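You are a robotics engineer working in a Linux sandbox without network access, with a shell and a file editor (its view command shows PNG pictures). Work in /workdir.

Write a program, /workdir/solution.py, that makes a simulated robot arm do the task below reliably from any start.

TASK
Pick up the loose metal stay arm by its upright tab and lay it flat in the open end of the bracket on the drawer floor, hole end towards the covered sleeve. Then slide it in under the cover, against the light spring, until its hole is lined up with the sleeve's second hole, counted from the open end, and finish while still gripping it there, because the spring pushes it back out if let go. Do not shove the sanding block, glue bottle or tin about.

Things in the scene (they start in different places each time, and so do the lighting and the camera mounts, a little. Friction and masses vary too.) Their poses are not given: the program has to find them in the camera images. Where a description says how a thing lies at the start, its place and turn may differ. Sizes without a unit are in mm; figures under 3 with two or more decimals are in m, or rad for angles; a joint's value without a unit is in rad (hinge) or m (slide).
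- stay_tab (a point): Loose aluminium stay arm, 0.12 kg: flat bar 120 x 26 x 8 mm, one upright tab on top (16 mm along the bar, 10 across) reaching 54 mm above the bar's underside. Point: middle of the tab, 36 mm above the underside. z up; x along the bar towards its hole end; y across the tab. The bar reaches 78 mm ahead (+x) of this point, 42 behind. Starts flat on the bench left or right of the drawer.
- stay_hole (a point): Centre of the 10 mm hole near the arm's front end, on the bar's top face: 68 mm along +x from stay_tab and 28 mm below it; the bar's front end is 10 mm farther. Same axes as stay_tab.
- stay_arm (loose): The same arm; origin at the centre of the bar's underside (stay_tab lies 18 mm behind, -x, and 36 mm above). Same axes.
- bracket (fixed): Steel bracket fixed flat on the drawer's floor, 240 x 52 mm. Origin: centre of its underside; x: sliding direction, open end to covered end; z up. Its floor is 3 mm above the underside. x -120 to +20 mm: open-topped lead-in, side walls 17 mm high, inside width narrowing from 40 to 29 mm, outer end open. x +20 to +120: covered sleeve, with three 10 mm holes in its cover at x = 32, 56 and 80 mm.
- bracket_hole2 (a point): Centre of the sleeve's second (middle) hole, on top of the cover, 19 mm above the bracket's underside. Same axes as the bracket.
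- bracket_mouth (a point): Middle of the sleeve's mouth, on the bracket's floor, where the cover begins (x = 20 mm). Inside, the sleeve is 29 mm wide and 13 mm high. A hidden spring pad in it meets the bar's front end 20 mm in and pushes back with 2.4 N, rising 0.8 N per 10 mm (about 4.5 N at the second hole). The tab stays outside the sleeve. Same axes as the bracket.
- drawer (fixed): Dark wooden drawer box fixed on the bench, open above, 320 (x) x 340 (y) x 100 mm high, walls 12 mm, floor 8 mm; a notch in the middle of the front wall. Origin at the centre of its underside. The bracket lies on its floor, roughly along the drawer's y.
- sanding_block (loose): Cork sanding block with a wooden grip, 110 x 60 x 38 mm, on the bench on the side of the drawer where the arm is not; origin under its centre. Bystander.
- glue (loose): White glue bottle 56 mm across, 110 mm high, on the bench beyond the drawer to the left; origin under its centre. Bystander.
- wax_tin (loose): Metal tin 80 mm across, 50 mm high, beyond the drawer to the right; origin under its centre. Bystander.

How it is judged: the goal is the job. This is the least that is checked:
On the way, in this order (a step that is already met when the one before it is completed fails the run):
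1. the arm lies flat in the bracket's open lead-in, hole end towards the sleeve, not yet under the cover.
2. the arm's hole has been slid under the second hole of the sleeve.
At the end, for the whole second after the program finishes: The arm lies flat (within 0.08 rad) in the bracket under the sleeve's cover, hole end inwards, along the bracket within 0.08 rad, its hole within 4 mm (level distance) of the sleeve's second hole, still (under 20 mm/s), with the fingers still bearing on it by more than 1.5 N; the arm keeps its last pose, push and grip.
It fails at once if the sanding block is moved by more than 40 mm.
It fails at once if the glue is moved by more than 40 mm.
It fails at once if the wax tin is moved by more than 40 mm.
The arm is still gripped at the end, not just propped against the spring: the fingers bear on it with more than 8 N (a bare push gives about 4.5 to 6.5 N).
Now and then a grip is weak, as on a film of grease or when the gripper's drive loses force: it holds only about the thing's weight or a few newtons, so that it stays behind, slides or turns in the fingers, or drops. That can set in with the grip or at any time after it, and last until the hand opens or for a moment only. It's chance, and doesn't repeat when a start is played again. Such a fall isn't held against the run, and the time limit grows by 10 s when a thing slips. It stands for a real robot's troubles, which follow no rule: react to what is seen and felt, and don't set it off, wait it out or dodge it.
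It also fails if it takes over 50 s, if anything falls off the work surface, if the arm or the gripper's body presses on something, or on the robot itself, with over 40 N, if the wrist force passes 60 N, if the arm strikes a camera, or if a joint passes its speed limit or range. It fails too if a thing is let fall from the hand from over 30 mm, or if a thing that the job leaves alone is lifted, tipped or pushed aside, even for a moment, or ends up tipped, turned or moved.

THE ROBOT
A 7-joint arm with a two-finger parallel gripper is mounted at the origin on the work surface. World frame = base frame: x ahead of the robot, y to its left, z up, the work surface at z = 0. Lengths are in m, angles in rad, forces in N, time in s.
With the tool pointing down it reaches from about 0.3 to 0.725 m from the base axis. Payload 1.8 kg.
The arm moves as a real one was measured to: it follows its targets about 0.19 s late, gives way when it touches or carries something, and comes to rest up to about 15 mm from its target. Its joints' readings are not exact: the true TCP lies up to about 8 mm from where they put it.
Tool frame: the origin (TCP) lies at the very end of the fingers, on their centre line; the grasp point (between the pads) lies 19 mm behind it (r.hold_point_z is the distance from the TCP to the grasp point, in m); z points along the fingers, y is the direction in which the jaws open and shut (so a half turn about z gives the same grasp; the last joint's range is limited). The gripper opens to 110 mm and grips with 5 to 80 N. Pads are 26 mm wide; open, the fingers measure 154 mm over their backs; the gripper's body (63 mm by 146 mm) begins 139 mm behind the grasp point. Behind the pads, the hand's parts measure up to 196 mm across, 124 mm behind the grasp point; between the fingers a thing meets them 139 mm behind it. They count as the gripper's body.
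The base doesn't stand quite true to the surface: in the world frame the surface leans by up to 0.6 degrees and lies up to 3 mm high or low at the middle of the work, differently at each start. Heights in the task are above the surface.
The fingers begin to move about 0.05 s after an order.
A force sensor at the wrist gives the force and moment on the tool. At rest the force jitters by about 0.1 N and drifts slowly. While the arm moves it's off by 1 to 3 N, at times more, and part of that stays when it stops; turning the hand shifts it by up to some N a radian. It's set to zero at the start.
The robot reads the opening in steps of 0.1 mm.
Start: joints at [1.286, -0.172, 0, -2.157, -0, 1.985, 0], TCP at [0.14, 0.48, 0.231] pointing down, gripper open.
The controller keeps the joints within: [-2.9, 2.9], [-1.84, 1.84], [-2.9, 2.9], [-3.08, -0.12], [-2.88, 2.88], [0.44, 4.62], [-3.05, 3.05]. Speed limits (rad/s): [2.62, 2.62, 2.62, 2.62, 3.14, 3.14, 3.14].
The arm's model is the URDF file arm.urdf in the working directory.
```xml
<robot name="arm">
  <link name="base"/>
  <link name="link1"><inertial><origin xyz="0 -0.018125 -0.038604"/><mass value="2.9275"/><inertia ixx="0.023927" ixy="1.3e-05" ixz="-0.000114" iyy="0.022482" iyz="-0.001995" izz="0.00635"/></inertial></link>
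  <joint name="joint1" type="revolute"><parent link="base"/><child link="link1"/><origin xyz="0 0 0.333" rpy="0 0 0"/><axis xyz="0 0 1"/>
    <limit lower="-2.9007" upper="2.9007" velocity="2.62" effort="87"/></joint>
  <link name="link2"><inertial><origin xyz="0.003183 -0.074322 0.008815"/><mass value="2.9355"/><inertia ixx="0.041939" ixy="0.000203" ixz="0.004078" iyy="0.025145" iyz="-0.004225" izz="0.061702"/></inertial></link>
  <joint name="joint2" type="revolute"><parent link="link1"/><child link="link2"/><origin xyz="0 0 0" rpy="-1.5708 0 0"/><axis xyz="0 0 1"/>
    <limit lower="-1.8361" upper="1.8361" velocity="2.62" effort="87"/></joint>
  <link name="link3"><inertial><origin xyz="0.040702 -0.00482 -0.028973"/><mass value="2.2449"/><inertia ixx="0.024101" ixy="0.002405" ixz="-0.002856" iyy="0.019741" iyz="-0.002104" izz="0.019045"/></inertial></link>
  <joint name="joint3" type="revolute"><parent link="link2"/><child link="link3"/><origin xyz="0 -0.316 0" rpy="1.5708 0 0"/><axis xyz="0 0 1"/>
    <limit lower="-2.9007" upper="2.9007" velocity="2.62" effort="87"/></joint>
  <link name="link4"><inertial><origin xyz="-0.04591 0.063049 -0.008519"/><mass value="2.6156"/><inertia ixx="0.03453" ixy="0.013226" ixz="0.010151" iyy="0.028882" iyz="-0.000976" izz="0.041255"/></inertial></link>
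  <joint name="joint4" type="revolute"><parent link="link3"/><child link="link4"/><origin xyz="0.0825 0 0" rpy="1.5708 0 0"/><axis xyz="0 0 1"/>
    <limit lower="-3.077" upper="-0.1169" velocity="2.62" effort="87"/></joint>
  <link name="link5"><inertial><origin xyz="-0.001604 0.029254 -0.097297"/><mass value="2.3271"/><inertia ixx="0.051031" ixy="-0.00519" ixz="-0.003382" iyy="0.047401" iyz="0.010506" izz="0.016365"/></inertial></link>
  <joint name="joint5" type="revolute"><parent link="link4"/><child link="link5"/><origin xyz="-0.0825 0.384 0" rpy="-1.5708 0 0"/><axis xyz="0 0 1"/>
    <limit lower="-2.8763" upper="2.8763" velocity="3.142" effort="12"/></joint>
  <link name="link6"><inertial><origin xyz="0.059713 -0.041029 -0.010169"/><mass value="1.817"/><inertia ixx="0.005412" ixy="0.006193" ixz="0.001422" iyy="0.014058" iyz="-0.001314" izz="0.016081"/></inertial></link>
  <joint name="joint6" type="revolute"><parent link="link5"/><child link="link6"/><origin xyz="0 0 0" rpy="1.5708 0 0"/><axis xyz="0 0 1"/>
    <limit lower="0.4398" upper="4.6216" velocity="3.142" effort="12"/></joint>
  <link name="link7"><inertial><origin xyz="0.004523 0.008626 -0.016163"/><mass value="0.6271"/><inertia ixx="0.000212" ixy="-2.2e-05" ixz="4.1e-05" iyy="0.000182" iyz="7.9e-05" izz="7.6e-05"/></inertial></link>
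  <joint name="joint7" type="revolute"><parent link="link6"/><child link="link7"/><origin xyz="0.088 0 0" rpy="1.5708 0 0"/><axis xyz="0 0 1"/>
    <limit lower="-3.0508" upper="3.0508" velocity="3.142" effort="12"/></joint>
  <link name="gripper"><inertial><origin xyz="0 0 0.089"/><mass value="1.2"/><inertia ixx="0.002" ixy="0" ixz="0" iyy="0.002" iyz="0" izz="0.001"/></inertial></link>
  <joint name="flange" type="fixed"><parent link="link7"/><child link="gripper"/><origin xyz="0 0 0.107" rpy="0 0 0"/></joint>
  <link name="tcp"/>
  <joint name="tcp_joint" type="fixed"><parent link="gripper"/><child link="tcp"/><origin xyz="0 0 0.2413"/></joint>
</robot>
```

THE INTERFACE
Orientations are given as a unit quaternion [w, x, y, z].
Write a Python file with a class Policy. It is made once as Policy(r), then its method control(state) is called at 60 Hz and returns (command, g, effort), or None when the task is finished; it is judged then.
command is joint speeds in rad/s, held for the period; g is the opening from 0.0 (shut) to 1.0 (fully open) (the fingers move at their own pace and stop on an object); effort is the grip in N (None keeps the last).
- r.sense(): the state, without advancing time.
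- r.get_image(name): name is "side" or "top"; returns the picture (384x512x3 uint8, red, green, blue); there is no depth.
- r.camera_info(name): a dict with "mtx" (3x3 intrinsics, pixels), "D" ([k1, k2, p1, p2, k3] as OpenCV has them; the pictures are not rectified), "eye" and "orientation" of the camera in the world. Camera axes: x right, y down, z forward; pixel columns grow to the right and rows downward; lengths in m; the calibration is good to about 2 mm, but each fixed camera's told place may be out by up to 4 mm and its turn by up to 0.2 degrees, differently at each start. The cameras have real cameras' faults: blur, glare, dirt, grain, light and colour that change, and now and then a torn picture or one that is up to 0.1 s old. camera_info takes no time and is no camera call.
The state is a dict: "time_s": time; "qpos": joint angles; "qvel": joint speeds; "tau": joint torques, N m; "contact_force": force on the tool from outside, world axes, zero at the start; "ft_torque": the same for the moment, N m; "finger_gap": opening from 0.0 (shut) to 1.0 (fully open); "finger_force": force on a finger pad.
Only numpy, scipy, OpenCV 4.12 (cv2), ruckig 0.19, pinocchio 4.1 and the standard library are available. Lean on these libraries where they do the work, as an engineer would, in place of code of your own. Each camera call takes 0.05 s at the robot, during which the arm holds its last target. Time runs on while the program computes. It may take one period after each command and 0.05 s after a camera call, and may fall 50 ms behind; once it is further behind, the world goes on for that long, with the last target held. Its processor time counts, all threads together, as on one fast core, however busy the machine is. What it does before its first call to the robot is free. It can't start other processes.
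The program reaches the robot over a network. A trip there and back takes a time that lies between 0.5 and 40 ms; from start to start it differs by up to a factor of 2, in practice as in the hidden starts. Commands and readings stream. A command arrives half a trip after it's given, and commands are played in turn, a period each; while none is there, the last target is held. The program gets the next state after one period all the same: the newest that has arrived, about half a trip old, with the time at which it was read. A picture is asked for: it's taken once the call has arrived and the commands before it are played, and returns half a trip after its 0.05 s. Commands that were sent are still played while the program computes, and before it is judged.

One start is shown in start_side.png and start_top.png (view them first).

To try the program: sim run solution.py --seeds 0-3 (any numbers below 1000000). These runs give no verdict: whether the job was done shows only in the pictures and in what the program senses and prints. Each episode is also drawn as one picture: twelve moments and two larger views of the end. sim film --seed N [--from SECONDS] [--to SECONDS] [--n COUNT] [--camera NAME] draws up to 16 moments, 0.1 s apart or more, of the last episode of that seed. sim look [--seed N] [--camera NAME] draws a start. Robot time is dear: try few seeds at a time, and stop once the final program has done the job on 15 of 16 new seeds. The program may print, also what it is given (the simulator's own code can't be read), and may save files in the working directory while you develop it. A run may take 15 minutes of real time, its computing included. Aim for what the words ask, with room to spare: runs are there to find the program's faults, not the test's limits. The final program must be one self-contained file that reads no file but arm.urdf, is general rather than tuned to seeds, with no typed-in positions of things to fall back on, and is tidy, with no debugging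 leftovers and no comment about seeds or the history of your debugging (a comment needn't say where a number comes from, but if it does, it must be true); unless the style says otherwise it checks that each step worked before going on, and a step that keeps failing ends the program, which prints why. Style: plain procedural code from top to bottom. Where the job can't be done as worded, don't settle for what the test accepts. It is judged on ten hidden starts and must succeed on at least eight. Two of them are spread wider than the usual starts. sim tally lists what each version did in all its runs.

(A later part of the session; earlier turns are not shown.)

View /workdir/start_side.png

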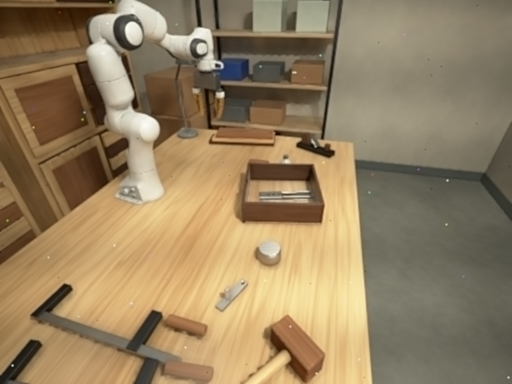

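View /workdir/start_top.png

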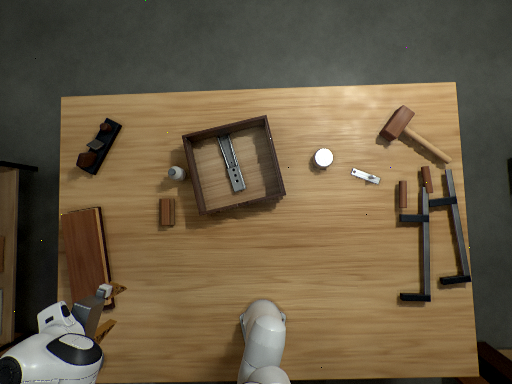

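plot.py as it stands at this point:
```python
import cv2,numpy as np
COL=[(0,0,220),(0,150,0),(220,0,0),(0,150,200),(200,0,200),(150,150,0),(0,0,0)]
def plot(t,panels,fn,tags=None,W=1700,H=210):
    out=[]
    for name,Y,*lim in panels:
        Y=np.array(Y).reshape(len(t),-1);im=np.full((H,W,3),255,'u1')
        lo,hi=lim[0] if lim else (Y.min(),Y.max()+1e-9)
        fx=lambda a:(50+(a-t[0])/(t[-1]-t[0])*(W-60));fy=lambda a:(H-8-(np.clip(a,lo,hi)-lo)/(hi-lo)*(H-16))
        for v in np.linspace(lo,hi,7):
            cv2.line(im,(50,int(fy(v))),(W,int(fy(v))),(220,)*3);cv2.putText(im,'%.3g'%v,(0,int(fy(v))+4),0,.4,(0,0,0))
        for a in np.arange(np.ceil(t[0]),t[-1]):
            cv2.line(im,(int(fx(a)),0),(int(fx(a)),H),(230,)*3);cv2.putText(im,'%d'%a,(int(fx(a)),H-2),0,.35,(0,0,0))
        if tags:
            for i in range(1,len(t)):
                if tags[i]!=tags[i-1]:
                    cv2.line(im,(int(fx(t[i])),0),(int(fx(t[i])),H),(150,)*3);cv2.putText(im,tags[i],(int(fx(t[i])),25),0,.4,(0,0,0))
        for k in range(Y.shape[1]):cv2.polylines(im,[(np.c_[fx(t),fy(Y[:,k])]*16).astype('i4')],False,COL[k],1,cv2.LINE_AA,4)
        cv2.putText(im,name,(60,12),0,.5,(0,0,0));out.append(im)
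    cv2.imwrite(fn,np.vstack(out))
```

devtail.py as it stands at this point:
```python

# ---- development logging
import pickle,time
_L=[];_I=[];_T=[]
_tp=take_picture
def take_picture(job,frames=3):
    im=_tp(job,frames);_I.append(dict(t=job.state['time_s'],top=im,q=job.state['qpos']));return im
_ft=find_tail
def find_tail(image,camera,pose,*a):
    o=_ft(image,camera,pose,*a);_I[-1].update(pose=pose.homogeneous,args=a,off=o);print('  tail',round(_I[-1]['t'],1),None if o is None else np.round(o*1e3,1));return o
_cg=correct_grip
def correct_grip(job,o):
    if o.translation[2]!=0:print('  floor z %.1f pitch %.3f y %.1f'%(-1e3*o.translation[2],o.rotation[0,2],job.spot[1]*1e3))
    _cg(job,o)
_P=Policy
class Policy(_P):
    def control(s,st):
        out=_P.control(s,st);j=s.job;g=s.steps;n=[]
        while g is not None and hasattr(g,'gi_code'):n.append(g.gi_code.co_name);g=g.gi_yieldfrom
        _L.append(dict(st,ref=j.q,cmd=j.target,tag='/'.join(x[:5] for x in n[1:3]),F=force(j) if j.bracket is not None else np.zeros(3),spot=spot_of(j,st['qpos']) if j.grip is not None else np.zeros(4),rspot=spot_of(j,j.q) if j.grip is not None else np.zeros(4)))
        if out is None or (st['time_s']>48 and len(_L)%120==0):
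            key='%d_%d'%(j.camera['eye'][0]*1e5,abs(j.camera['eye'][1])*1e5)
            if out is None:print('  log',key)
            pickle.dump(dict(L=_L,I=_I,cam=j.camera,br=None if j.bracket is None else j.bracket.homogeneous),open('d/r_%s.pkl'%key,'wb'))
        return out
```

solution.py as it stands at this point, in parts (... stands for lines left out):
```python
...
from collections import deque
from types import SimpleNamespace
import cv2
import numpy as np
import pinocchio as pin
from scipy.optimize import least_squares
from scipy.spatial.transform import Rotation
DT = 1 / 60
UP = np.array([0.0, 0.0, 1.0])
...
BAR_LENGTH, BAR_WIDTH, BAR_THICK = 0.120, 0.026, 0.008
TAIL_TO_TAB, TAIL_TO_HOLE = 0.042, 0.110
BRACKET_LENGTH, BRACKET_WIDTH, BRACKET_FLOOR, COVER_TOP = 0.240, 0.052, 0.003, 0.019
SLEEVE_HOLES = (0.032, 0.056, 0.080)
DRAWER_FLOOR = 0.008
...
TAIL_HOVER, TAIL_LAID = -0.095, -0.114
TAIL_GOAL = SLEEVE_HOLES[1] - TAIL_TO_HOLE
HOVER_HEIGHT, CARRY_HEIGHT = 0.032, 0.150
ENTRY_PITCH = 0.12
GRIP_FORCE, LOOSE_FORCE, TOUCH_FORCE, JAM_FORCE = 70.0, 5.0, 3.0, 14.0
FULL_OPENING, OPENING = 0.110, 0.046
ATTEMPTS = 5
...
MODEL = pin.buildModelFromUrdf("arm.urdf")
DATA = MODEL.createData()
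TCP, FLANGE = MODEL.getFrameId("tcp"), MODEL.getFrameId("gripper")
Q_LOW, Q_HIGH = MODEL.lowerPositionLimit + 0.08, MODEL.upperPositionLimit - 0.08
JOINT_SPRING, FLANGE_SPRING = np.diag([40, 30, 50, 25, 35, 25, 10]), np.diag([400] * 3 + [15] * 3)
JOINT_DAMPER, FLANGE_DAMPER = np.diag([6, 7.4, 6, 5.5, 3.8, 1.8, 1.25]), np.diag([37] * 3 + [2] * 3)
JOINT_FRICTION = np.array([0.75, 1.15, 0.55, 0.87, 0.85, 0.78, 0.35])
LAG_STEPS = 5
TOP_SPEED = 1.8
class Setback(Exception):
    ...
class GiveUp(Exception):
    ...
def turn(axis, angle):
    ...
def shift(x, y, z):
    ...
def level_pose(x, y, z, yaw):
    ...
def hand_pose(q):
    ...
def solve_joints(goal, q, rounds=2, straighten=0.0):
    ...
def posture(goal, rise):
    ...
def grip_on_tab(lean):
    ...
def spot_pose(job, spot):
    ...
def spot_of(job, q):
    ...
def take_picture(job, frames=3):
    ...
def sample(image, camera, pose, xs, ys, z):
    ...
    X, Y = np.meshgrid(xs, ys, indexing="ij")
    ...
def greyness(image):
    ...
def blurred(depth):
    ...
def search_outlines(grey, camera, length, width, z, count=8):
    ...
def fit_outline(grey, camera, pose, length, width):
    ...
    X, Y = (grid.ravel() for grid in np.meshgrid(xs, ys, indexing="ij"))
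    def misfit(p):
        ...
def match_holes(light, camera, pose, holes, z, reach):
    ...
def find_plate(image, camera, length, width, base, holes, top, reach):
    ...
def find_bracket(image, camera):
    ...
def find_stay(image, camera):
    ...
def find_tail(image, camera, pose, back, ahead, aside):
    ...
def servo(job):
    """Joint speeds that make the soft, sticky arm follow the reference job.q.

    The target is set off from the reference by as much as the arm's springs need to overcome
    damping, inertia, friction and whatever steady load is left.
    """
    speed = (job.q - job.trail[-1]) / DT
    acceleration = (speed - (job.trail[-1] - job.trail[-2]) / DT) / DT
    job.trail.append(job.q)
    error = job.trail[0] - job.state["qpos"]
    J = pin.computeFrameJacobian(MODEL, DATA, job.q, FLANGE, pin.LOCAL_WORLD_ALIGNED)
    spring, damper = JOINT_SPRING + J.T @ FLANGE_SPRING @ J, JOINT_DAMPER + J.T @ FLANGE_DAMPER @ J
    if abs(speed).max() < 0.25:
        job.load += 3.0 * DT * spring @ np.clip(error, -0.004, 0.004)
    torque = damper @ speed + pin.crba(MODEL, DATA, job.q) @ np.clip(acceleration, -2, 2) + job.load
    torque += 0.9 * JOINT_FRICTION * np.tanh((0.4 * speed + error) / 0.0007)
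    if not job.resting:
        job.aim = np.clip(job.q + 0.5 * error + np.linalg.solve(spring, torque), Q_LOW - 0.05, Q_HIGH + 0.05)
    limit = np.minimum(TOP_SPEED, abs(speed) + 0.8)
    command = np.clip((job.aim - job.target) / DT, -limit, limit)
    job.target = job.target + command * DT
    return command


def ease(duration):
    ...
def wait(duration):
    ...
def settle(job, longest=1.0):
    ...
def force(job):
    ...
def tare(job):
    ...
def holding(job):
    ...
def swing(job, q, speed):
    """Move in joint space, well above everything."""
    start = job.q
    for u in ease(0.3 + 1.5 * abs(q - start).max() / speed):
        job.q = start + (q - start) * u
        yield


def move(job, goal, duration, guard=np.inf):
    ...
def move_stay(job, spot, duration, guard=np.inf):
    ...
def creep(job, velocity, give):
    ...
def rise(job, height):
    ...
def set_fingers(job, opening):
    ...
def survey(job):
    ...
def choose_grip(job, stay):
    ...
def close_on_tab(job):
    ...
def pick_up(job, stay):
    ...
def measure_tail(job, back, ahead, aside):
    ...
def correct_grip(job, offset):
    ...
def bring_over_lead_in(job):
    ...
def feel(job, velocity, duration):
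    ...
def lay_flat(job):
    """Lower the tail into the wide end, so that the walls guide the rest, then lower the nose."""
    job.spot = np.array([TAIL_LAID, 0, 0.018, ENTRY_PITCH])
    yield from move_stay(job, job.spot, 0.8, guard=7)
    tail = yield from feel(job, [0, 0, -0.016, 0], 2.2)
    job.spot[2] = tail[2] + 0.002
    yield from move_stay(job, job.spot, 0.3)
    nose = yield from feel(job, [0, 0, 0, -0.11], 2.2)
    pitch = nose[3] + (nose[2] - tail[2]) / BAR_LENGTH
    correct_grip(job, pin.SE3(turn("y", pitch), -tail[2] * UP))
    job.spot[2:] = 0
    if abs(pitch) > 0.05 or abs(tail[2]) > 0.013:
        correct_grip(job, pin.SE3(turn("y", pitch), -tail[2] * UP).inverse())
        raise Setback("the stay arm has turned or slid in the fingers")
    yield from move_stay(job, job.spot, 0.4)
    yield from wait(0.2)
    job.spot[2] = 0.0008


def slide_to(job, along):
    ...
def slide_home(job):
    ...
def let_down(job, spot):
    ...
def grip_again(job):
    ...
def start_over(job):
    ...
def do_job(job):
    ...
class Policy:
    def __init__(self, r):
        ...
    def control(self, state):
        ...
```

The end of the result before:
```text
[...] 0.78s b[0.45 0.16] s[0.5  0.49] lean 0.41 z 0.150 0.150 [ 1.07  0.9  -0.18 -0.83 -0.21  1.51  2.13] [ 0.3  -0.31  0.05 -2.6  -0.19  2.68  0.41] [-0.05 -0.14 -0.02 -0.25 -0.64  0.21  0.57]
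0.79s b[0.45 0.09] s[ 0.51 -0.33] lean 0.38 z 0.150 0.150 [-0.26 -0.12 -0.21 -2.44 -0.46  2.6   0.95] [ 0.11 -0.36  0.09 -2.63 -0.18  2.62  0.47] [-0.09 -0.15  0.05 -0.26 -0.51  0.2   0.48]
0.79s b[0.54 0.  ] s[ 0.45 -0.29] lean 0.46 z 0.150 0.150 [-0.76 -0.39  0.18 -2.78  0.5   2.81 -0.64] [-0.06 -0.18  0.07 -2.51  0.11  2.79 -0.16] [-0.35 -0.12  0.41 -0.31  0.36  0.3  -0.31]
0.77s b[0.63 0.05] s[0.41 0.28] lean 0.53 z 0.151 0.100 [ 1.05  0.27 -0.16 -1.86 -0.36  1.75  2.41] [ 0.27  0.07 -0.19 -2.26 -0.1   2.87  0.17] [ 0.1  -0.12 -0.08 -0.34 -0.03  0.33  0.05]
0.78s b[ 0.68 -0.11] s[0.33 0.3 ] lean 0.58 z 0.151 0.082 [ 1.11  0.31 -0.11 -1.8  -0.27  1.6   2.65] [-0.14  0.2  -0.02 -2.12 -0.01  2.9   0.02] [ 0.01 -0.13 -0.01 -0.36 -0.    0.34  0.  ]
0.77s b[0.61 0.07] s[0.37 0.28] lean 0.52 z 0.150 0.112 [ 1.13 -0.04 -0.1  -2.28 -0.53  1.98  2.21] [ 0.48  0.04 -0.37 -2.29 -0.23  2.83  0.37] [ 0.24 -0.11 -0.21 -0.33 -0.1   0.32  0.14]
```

```bash
cd /workdir; python3 - <<'E'
s=open('solution.py').read()
s=s.replace('''    """Move in joint space, well above everything."""
    start = job.q
    for u in ease(0.3 + 1.5 * abs(q - start).max() / speed):
        job.q = start + (q - start) * u
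        yield
''','''    """Move in joint space, without letting the hand sag on the way."""
    start = job.q
    heights = [hand_pose(end).translation[2] for end in (start, q)]
    for u in ease(0.3 + 1.5 * abs(q - start).max() / speed):
        between = start + (q - start) * u
        hand = hand_pose(between)
        job.q = solve_joints(shift(0, 0, np.interp(u, [0, 1], heights) - hand.translation[2]) * hand, between, 3)
        yield
''')
s=s.replace('''    correct_grip(job, pin.SE3(turn("y", pitch), -tail[2] * UP))
    job.spot[2:] = 0
    if abs(pitch) > 0.05 or abs(tail[2]) > 0.013:
        correct_grip(job, pin.SE3(turn("y", pitch), -tail[2] * UP).inverse())
        raise Setback("the stay arm has turned or slid in the fingers")
''','''    if abs(pitch) > 0.05 or abs(tail[2]) > 0.013:
        raise Setback(f"the stay arm sits {pitch:+.2f} rad and {1000 * tail[2]:+.0f} mm off in the fingers")
    correct_grip(job, pin.SE3(turn("y", pitch), -tail[2] * UP))
    job.spot[2:] = 0
''').replace("abs(speed).max() < 0.25","abs(speed).max() < 0.4")
open('solution.py','w').write(s)
E
cat > a2.py <<'E'
import pickle,sys,numpy as np
from plot import plot
from solution import *
D=pickle.load(open('d/r_%s.pkl'%sys.argv[1],'rb'));L=D['L'];g=lambda k:np.array([l[k] for l in L])
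t0,t1=(float(sys.argv[2]),float(sys.argv[3])) if len(sys.argv)>2 else (0,99)
L=[l for l in L if t0<=l['time_s']<=t1];t=g('time_s');d=lambda a:np.r_[[a[0]]*5,a[:-5]]
P=lambda Q:np.array([hand_pose(q).translation for q in Q])*1000
sp=g('spot')*1000;sp[:,0]=(sp[:,0]+80)/2;sp[:,3]/=10
plot(t,[('p-ref',P(g('qpos'))-d(P(g('ref'))),(-4,4)),('spot (x+80)/2,y,z,pitch',sp,(-21,21)),('F',g('F'),(-9,9)),('rawF',g('contact_force')),('M',g('ft_torque')),('qvel',g('qvel'),(-.6,.6)),('fing',np.c_[g('finger_force'),g('finger_gap')*110])],'p0.png',list(g('tag')))
E
cat > go.sh <<'E'
cat solution.py devtail.py > dev.py; sim run dev.py --seeds $1 | grep -v '^  printed' | sed 's/(forces smoothed.*limit)//'
E
sh go.sh 0-3
```

```text
seed 0: ran (22.57 s, 0.62 s of it while the program computed)
  peaks : {'wrist_N': 8.69, 'joint_speed': 0.43}
      tail 10.5 [-5.  -0.5]
      floor z -2.5 pitch 0.029 y 0.0
      tail 20.1 [-1.  -0.5]
      tail 21.0 [0. 0.]
    Done: the hole is seen +0.3 mm from the sleeve's second hole.
      log 44645_2838
seed 1: ran (24.97 s, 0.55 s of it while the program computed)
  peaks : {'wrist_N': 10.51, 'joint_speed': 0.37}
      tail 13.1 [ -0.5 -10. ]
      floor z -1.4 pitch -0.027 y 0.5
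      tail 23.4 [ 2.  -0.5]
    Done: the hole is seen -0.1 mm from the sleeve's second hole.
      log 44125_1126
seed 2: ran (37.81 s, 0.67 s of it while the program computed)
  peaks : {'wrist_N': 4.93, 'joint_speed': 0.43}
      tail 11.2 [-9.5  0.5]
    At 15.7 s: the stay arm sits +0.08 rad and -10 mm off in the fingers.
      tail 18.0 [6. 0.]
    At 23.2 s: the lead-in's floor was not felt.
      tail 26.1 [0.5 0. ]
    At 28.1 s: the fingers did not close on the tab.
      tail 30.2 [ 0.5 -1. ]
    At 32.9 s: the fingers did not close on the tab.
      tail 34.8 [ 0. -1.]
    At 36.5 s: the fingers did not close on the tab.
    Stopping: 5 attempts have failed.
      log 43875_244
seed 3: ran (22.39 s, 0.65 s of it while the program computed)
  peaks : {'wrist_N': 7.66, 'joint_speed': 0.55}
      tail 9.7 [2.5 3.5]
      floor z 2.4 pitch -0.038 y 0.0
      tail 19.7 [-0.5 -0.5]
      tail 20.8 [-1.  -0.5]
    Done: the hole is seen -1.1 mm from the sleeve's second hole.
      log 44210_1443
seed 0 drawn, picture: /workdir/pics/film_14_0.png
seed 1 drawn, picture: /workdir/pics/film_14_1.png
seed 2 drawn, picture: /workdir/pics/film_14_2.png
seed 3 drawn, picture: /workdir/pics/film_14_3.png
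4 run
```

```bash
cd /workdir; python3 a2.py 44645_2838 5 30; cp p0.png p1.png; python3 a2.py 43875_244 5 30
```

View /workdir/p1.png

View /workdir/p0.png

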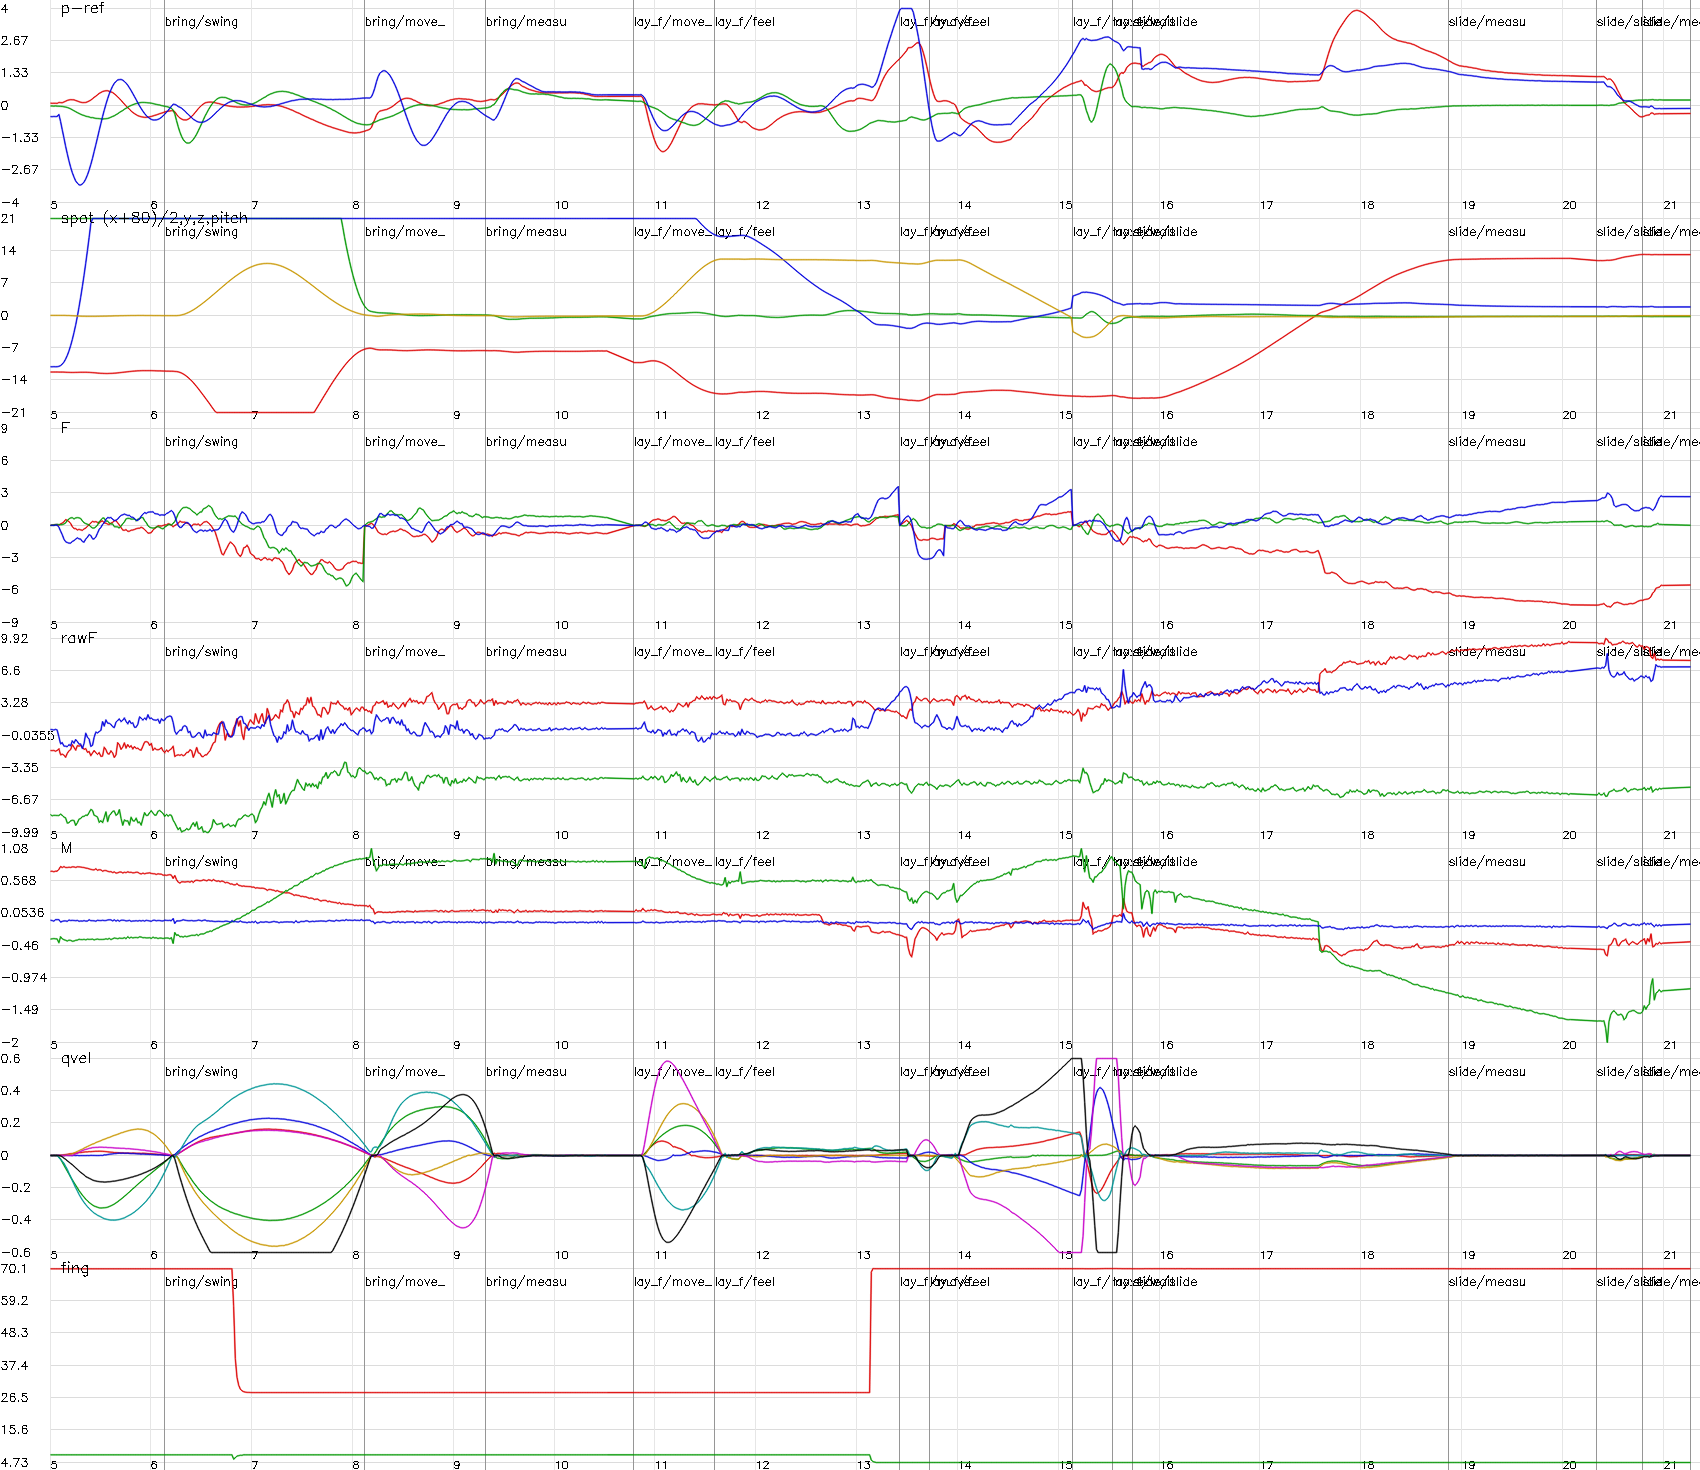

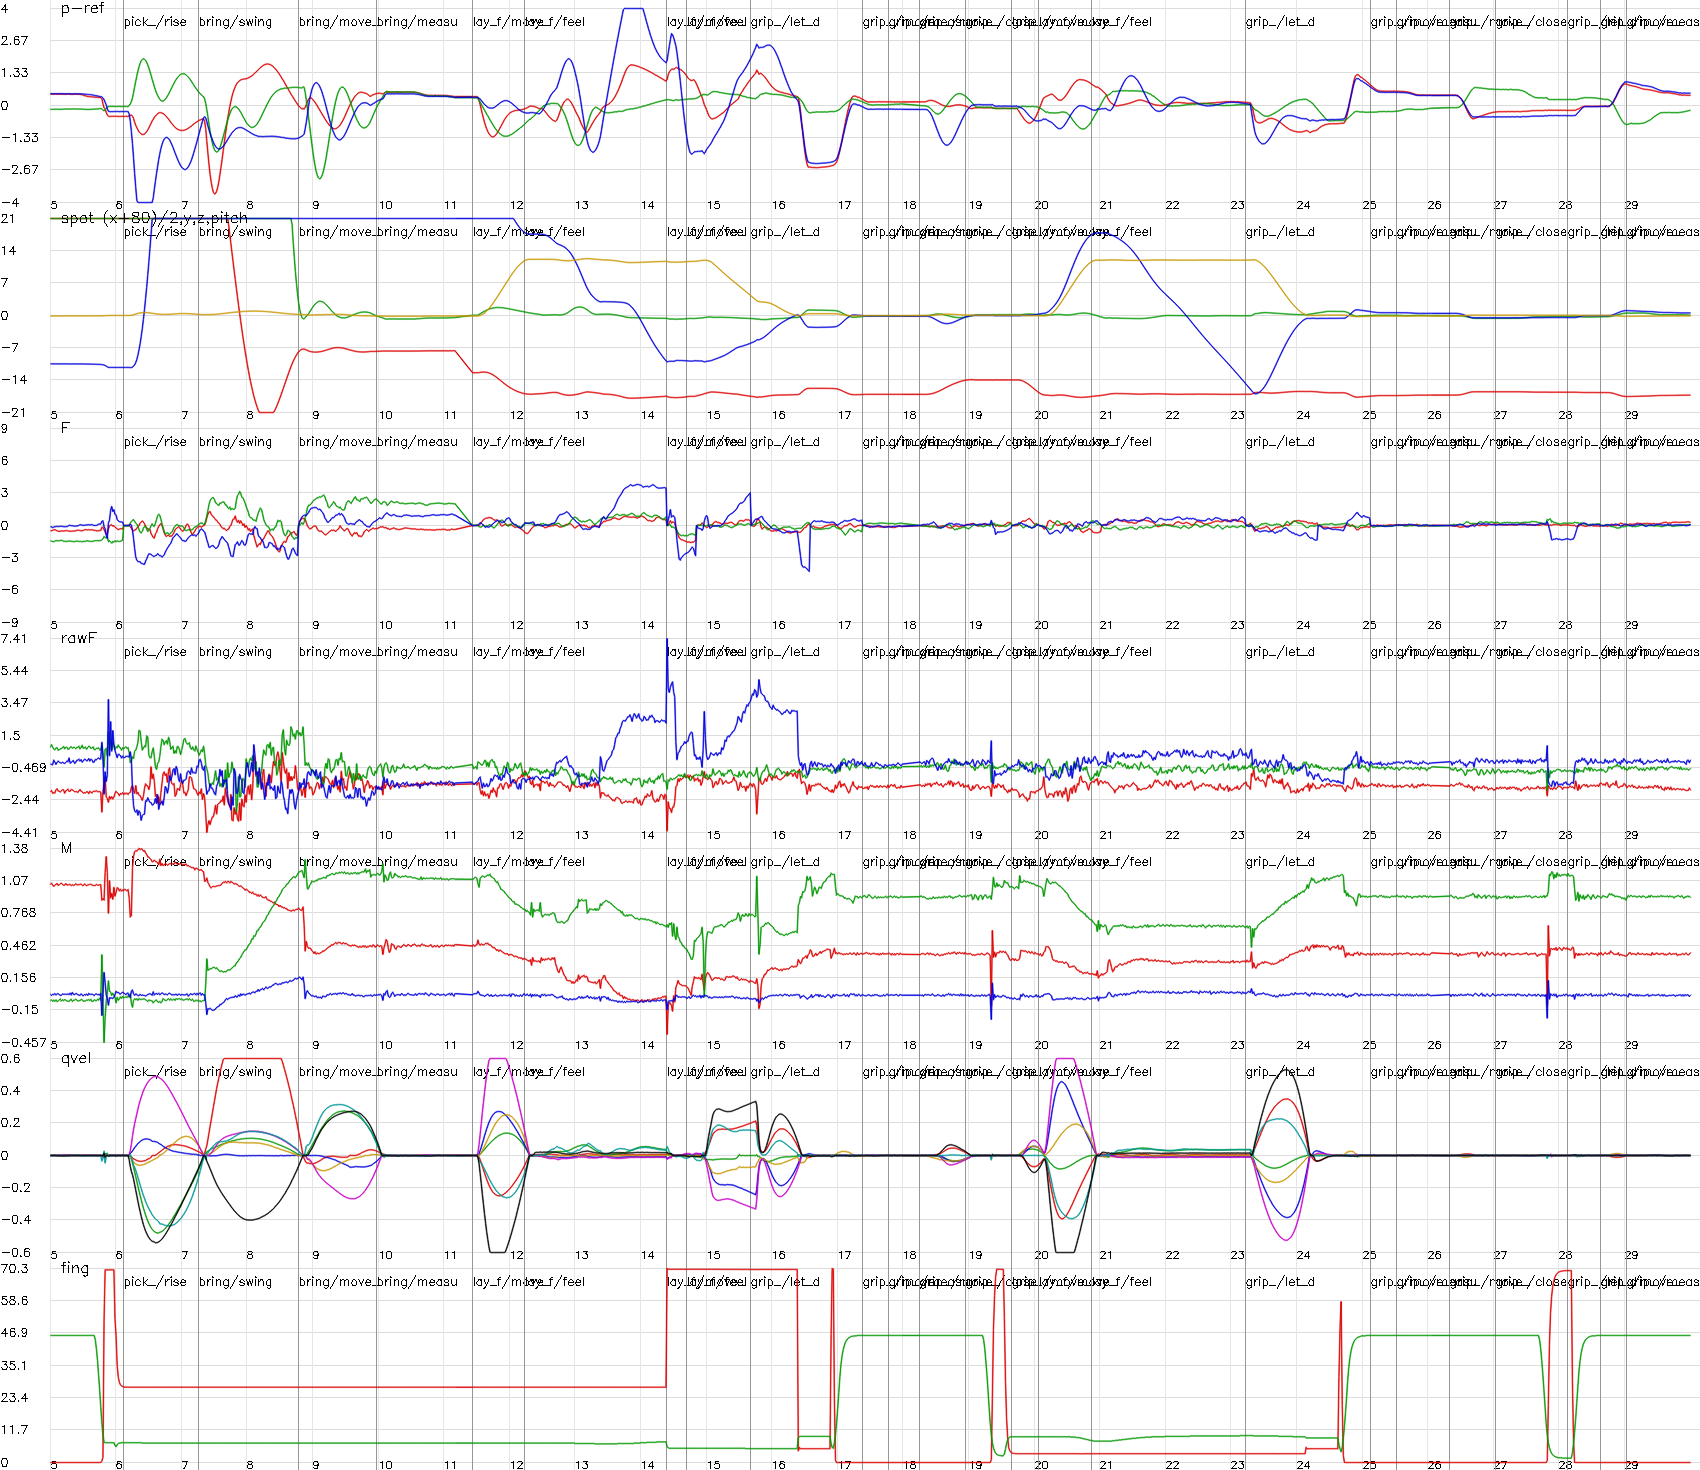

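```bash
cd /workdir; cat > a3.py <<'E'
import pickle,sys,numpy as np
for k in sys.argv[1:]:
    L=pickle.load(open('d/r_%s.pkl'%k,'rb'))['L'];last=(0,0,'');print(k)
    for i,l in enumerate(L[:-6]):
        c=(l['finger_gap']*110,l['finger_force']);n=L[i+4]
        if (abs(c[0]-last[0])>.5 or abs(c[1]-last[1])>2) and abs(n['finger_gap']*110-c[0])<.25 and abs(n['finger_force']-c[1])<1:
            print('  %.2f gap %.1f F %.1f %s'%(l['time_s'],*c,l['tag']));last=c
E
python3 a3.py 44645_2838 44125_1126 43875_244 44210_1443
cat > a4.py <<'E'
import pickle,sys,numpy as np
from solution import *
R=[]
for k in sys.argv[1:]:
    D=pickle.load(open('d/r_%s.pkl'%k,'rb'));row=[]
    for I in D['I']:
        if 'pose' not in I:continue
        p=sample(I['top'],D['cam'],pin.SE3(I['pose']),np.arange(-.04,.08,.0004),np.arange(-.04,.04,.0004),.008)[...,::-1]
        p=(p*230/np.percentile(p,99)).clip(0,255).astype('u1').copy()
        if I['off'] is not None:
            i,j=(I['off']+.04)/.0004
            for a in(-32.5,32.5):cv2.circle(p,(int(j+a),int(i)),2,(0,0,255),-1)
        cv2.putText(p,'%s %.1f'%(k[:5],I['t']),(2,12),0,.45,(0,255,255));R.append(p)
n=9
R+=[R[0]*0]*(-len(R)%n)
cv2.imwrite('z1.png',np.vstack([np.hstack(R[i:i+n]) for i in range(0,len(R),n)]))
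E
python3 a4.py 44645_2838 44125_1126 43875_244 44210_1443; sim film --seed 0 --from 20 --to 23 --n 2 --camera x
```

View /workdir/z1.png

View /workdir/pics/film_14_2.png

```text
44645_2838
  1.18 gap 46.2 F 0.0 pick_/swing
  4.70 gap 7.3 F 70.0 pick_/close
  6.90 gap 7.2 F 28.9 bring/swing
  13.18 gap 4.9 F 70.0 lay_f/feel
44125_1126
  1.12 gap 46.2 F 0.0 pick_/swing
  5.24 gap 7.2 F 69.8 pick_/close
43875_244
  1.18 gap 46.2 F 0.0 pick_/swing
  5.83 gap 7.2 F 69.8 pick_/close
  6.07 gap 7.0 F 28.1 pick_/close
  14.42 gap 5.3 F 70.1 lay_f/move_
  16.42 gap 9.3 F 5.4 grip_/let_d
  17.22 gap 45.7 F 0.0 grip_/let_d
  19.46 gap 2.6 F 70.0 grip_/close
  19.62 gap 9.2 F 4.2 grip_/close
  20.88 gap 7.9 F 3.2 lay_f/feel
  21.39 gap 8.5 F 3.2 lay_f/feel
  21.61 gap 9.0 F 3.2 lay_f/feel
  22.38 gap 9.6 F 3.2 lay_f/feel
  24.14 gap 8.9 F 5.5 grip_/let_d
  24.98 gap 45.7 F 0.0 grip_/let_d
  27.97 gap 1.9 F 68.5 grip_/close
  28.48 gap 45.7 F 0.0 grip_/let_d
  32.73 gap 1.9 F 68.1 grip_/close
  33.24 gap 45.7 F 0.0 grip_/let_d
  36.25 gap 2.4 F 70.0 grip_/close
44210_1443
  1.23 gap 46.2 F 0.0 pick_/swing
  4.49 gap 7.3 F 70.0 pick_/close
refused: cameras: side, top
```

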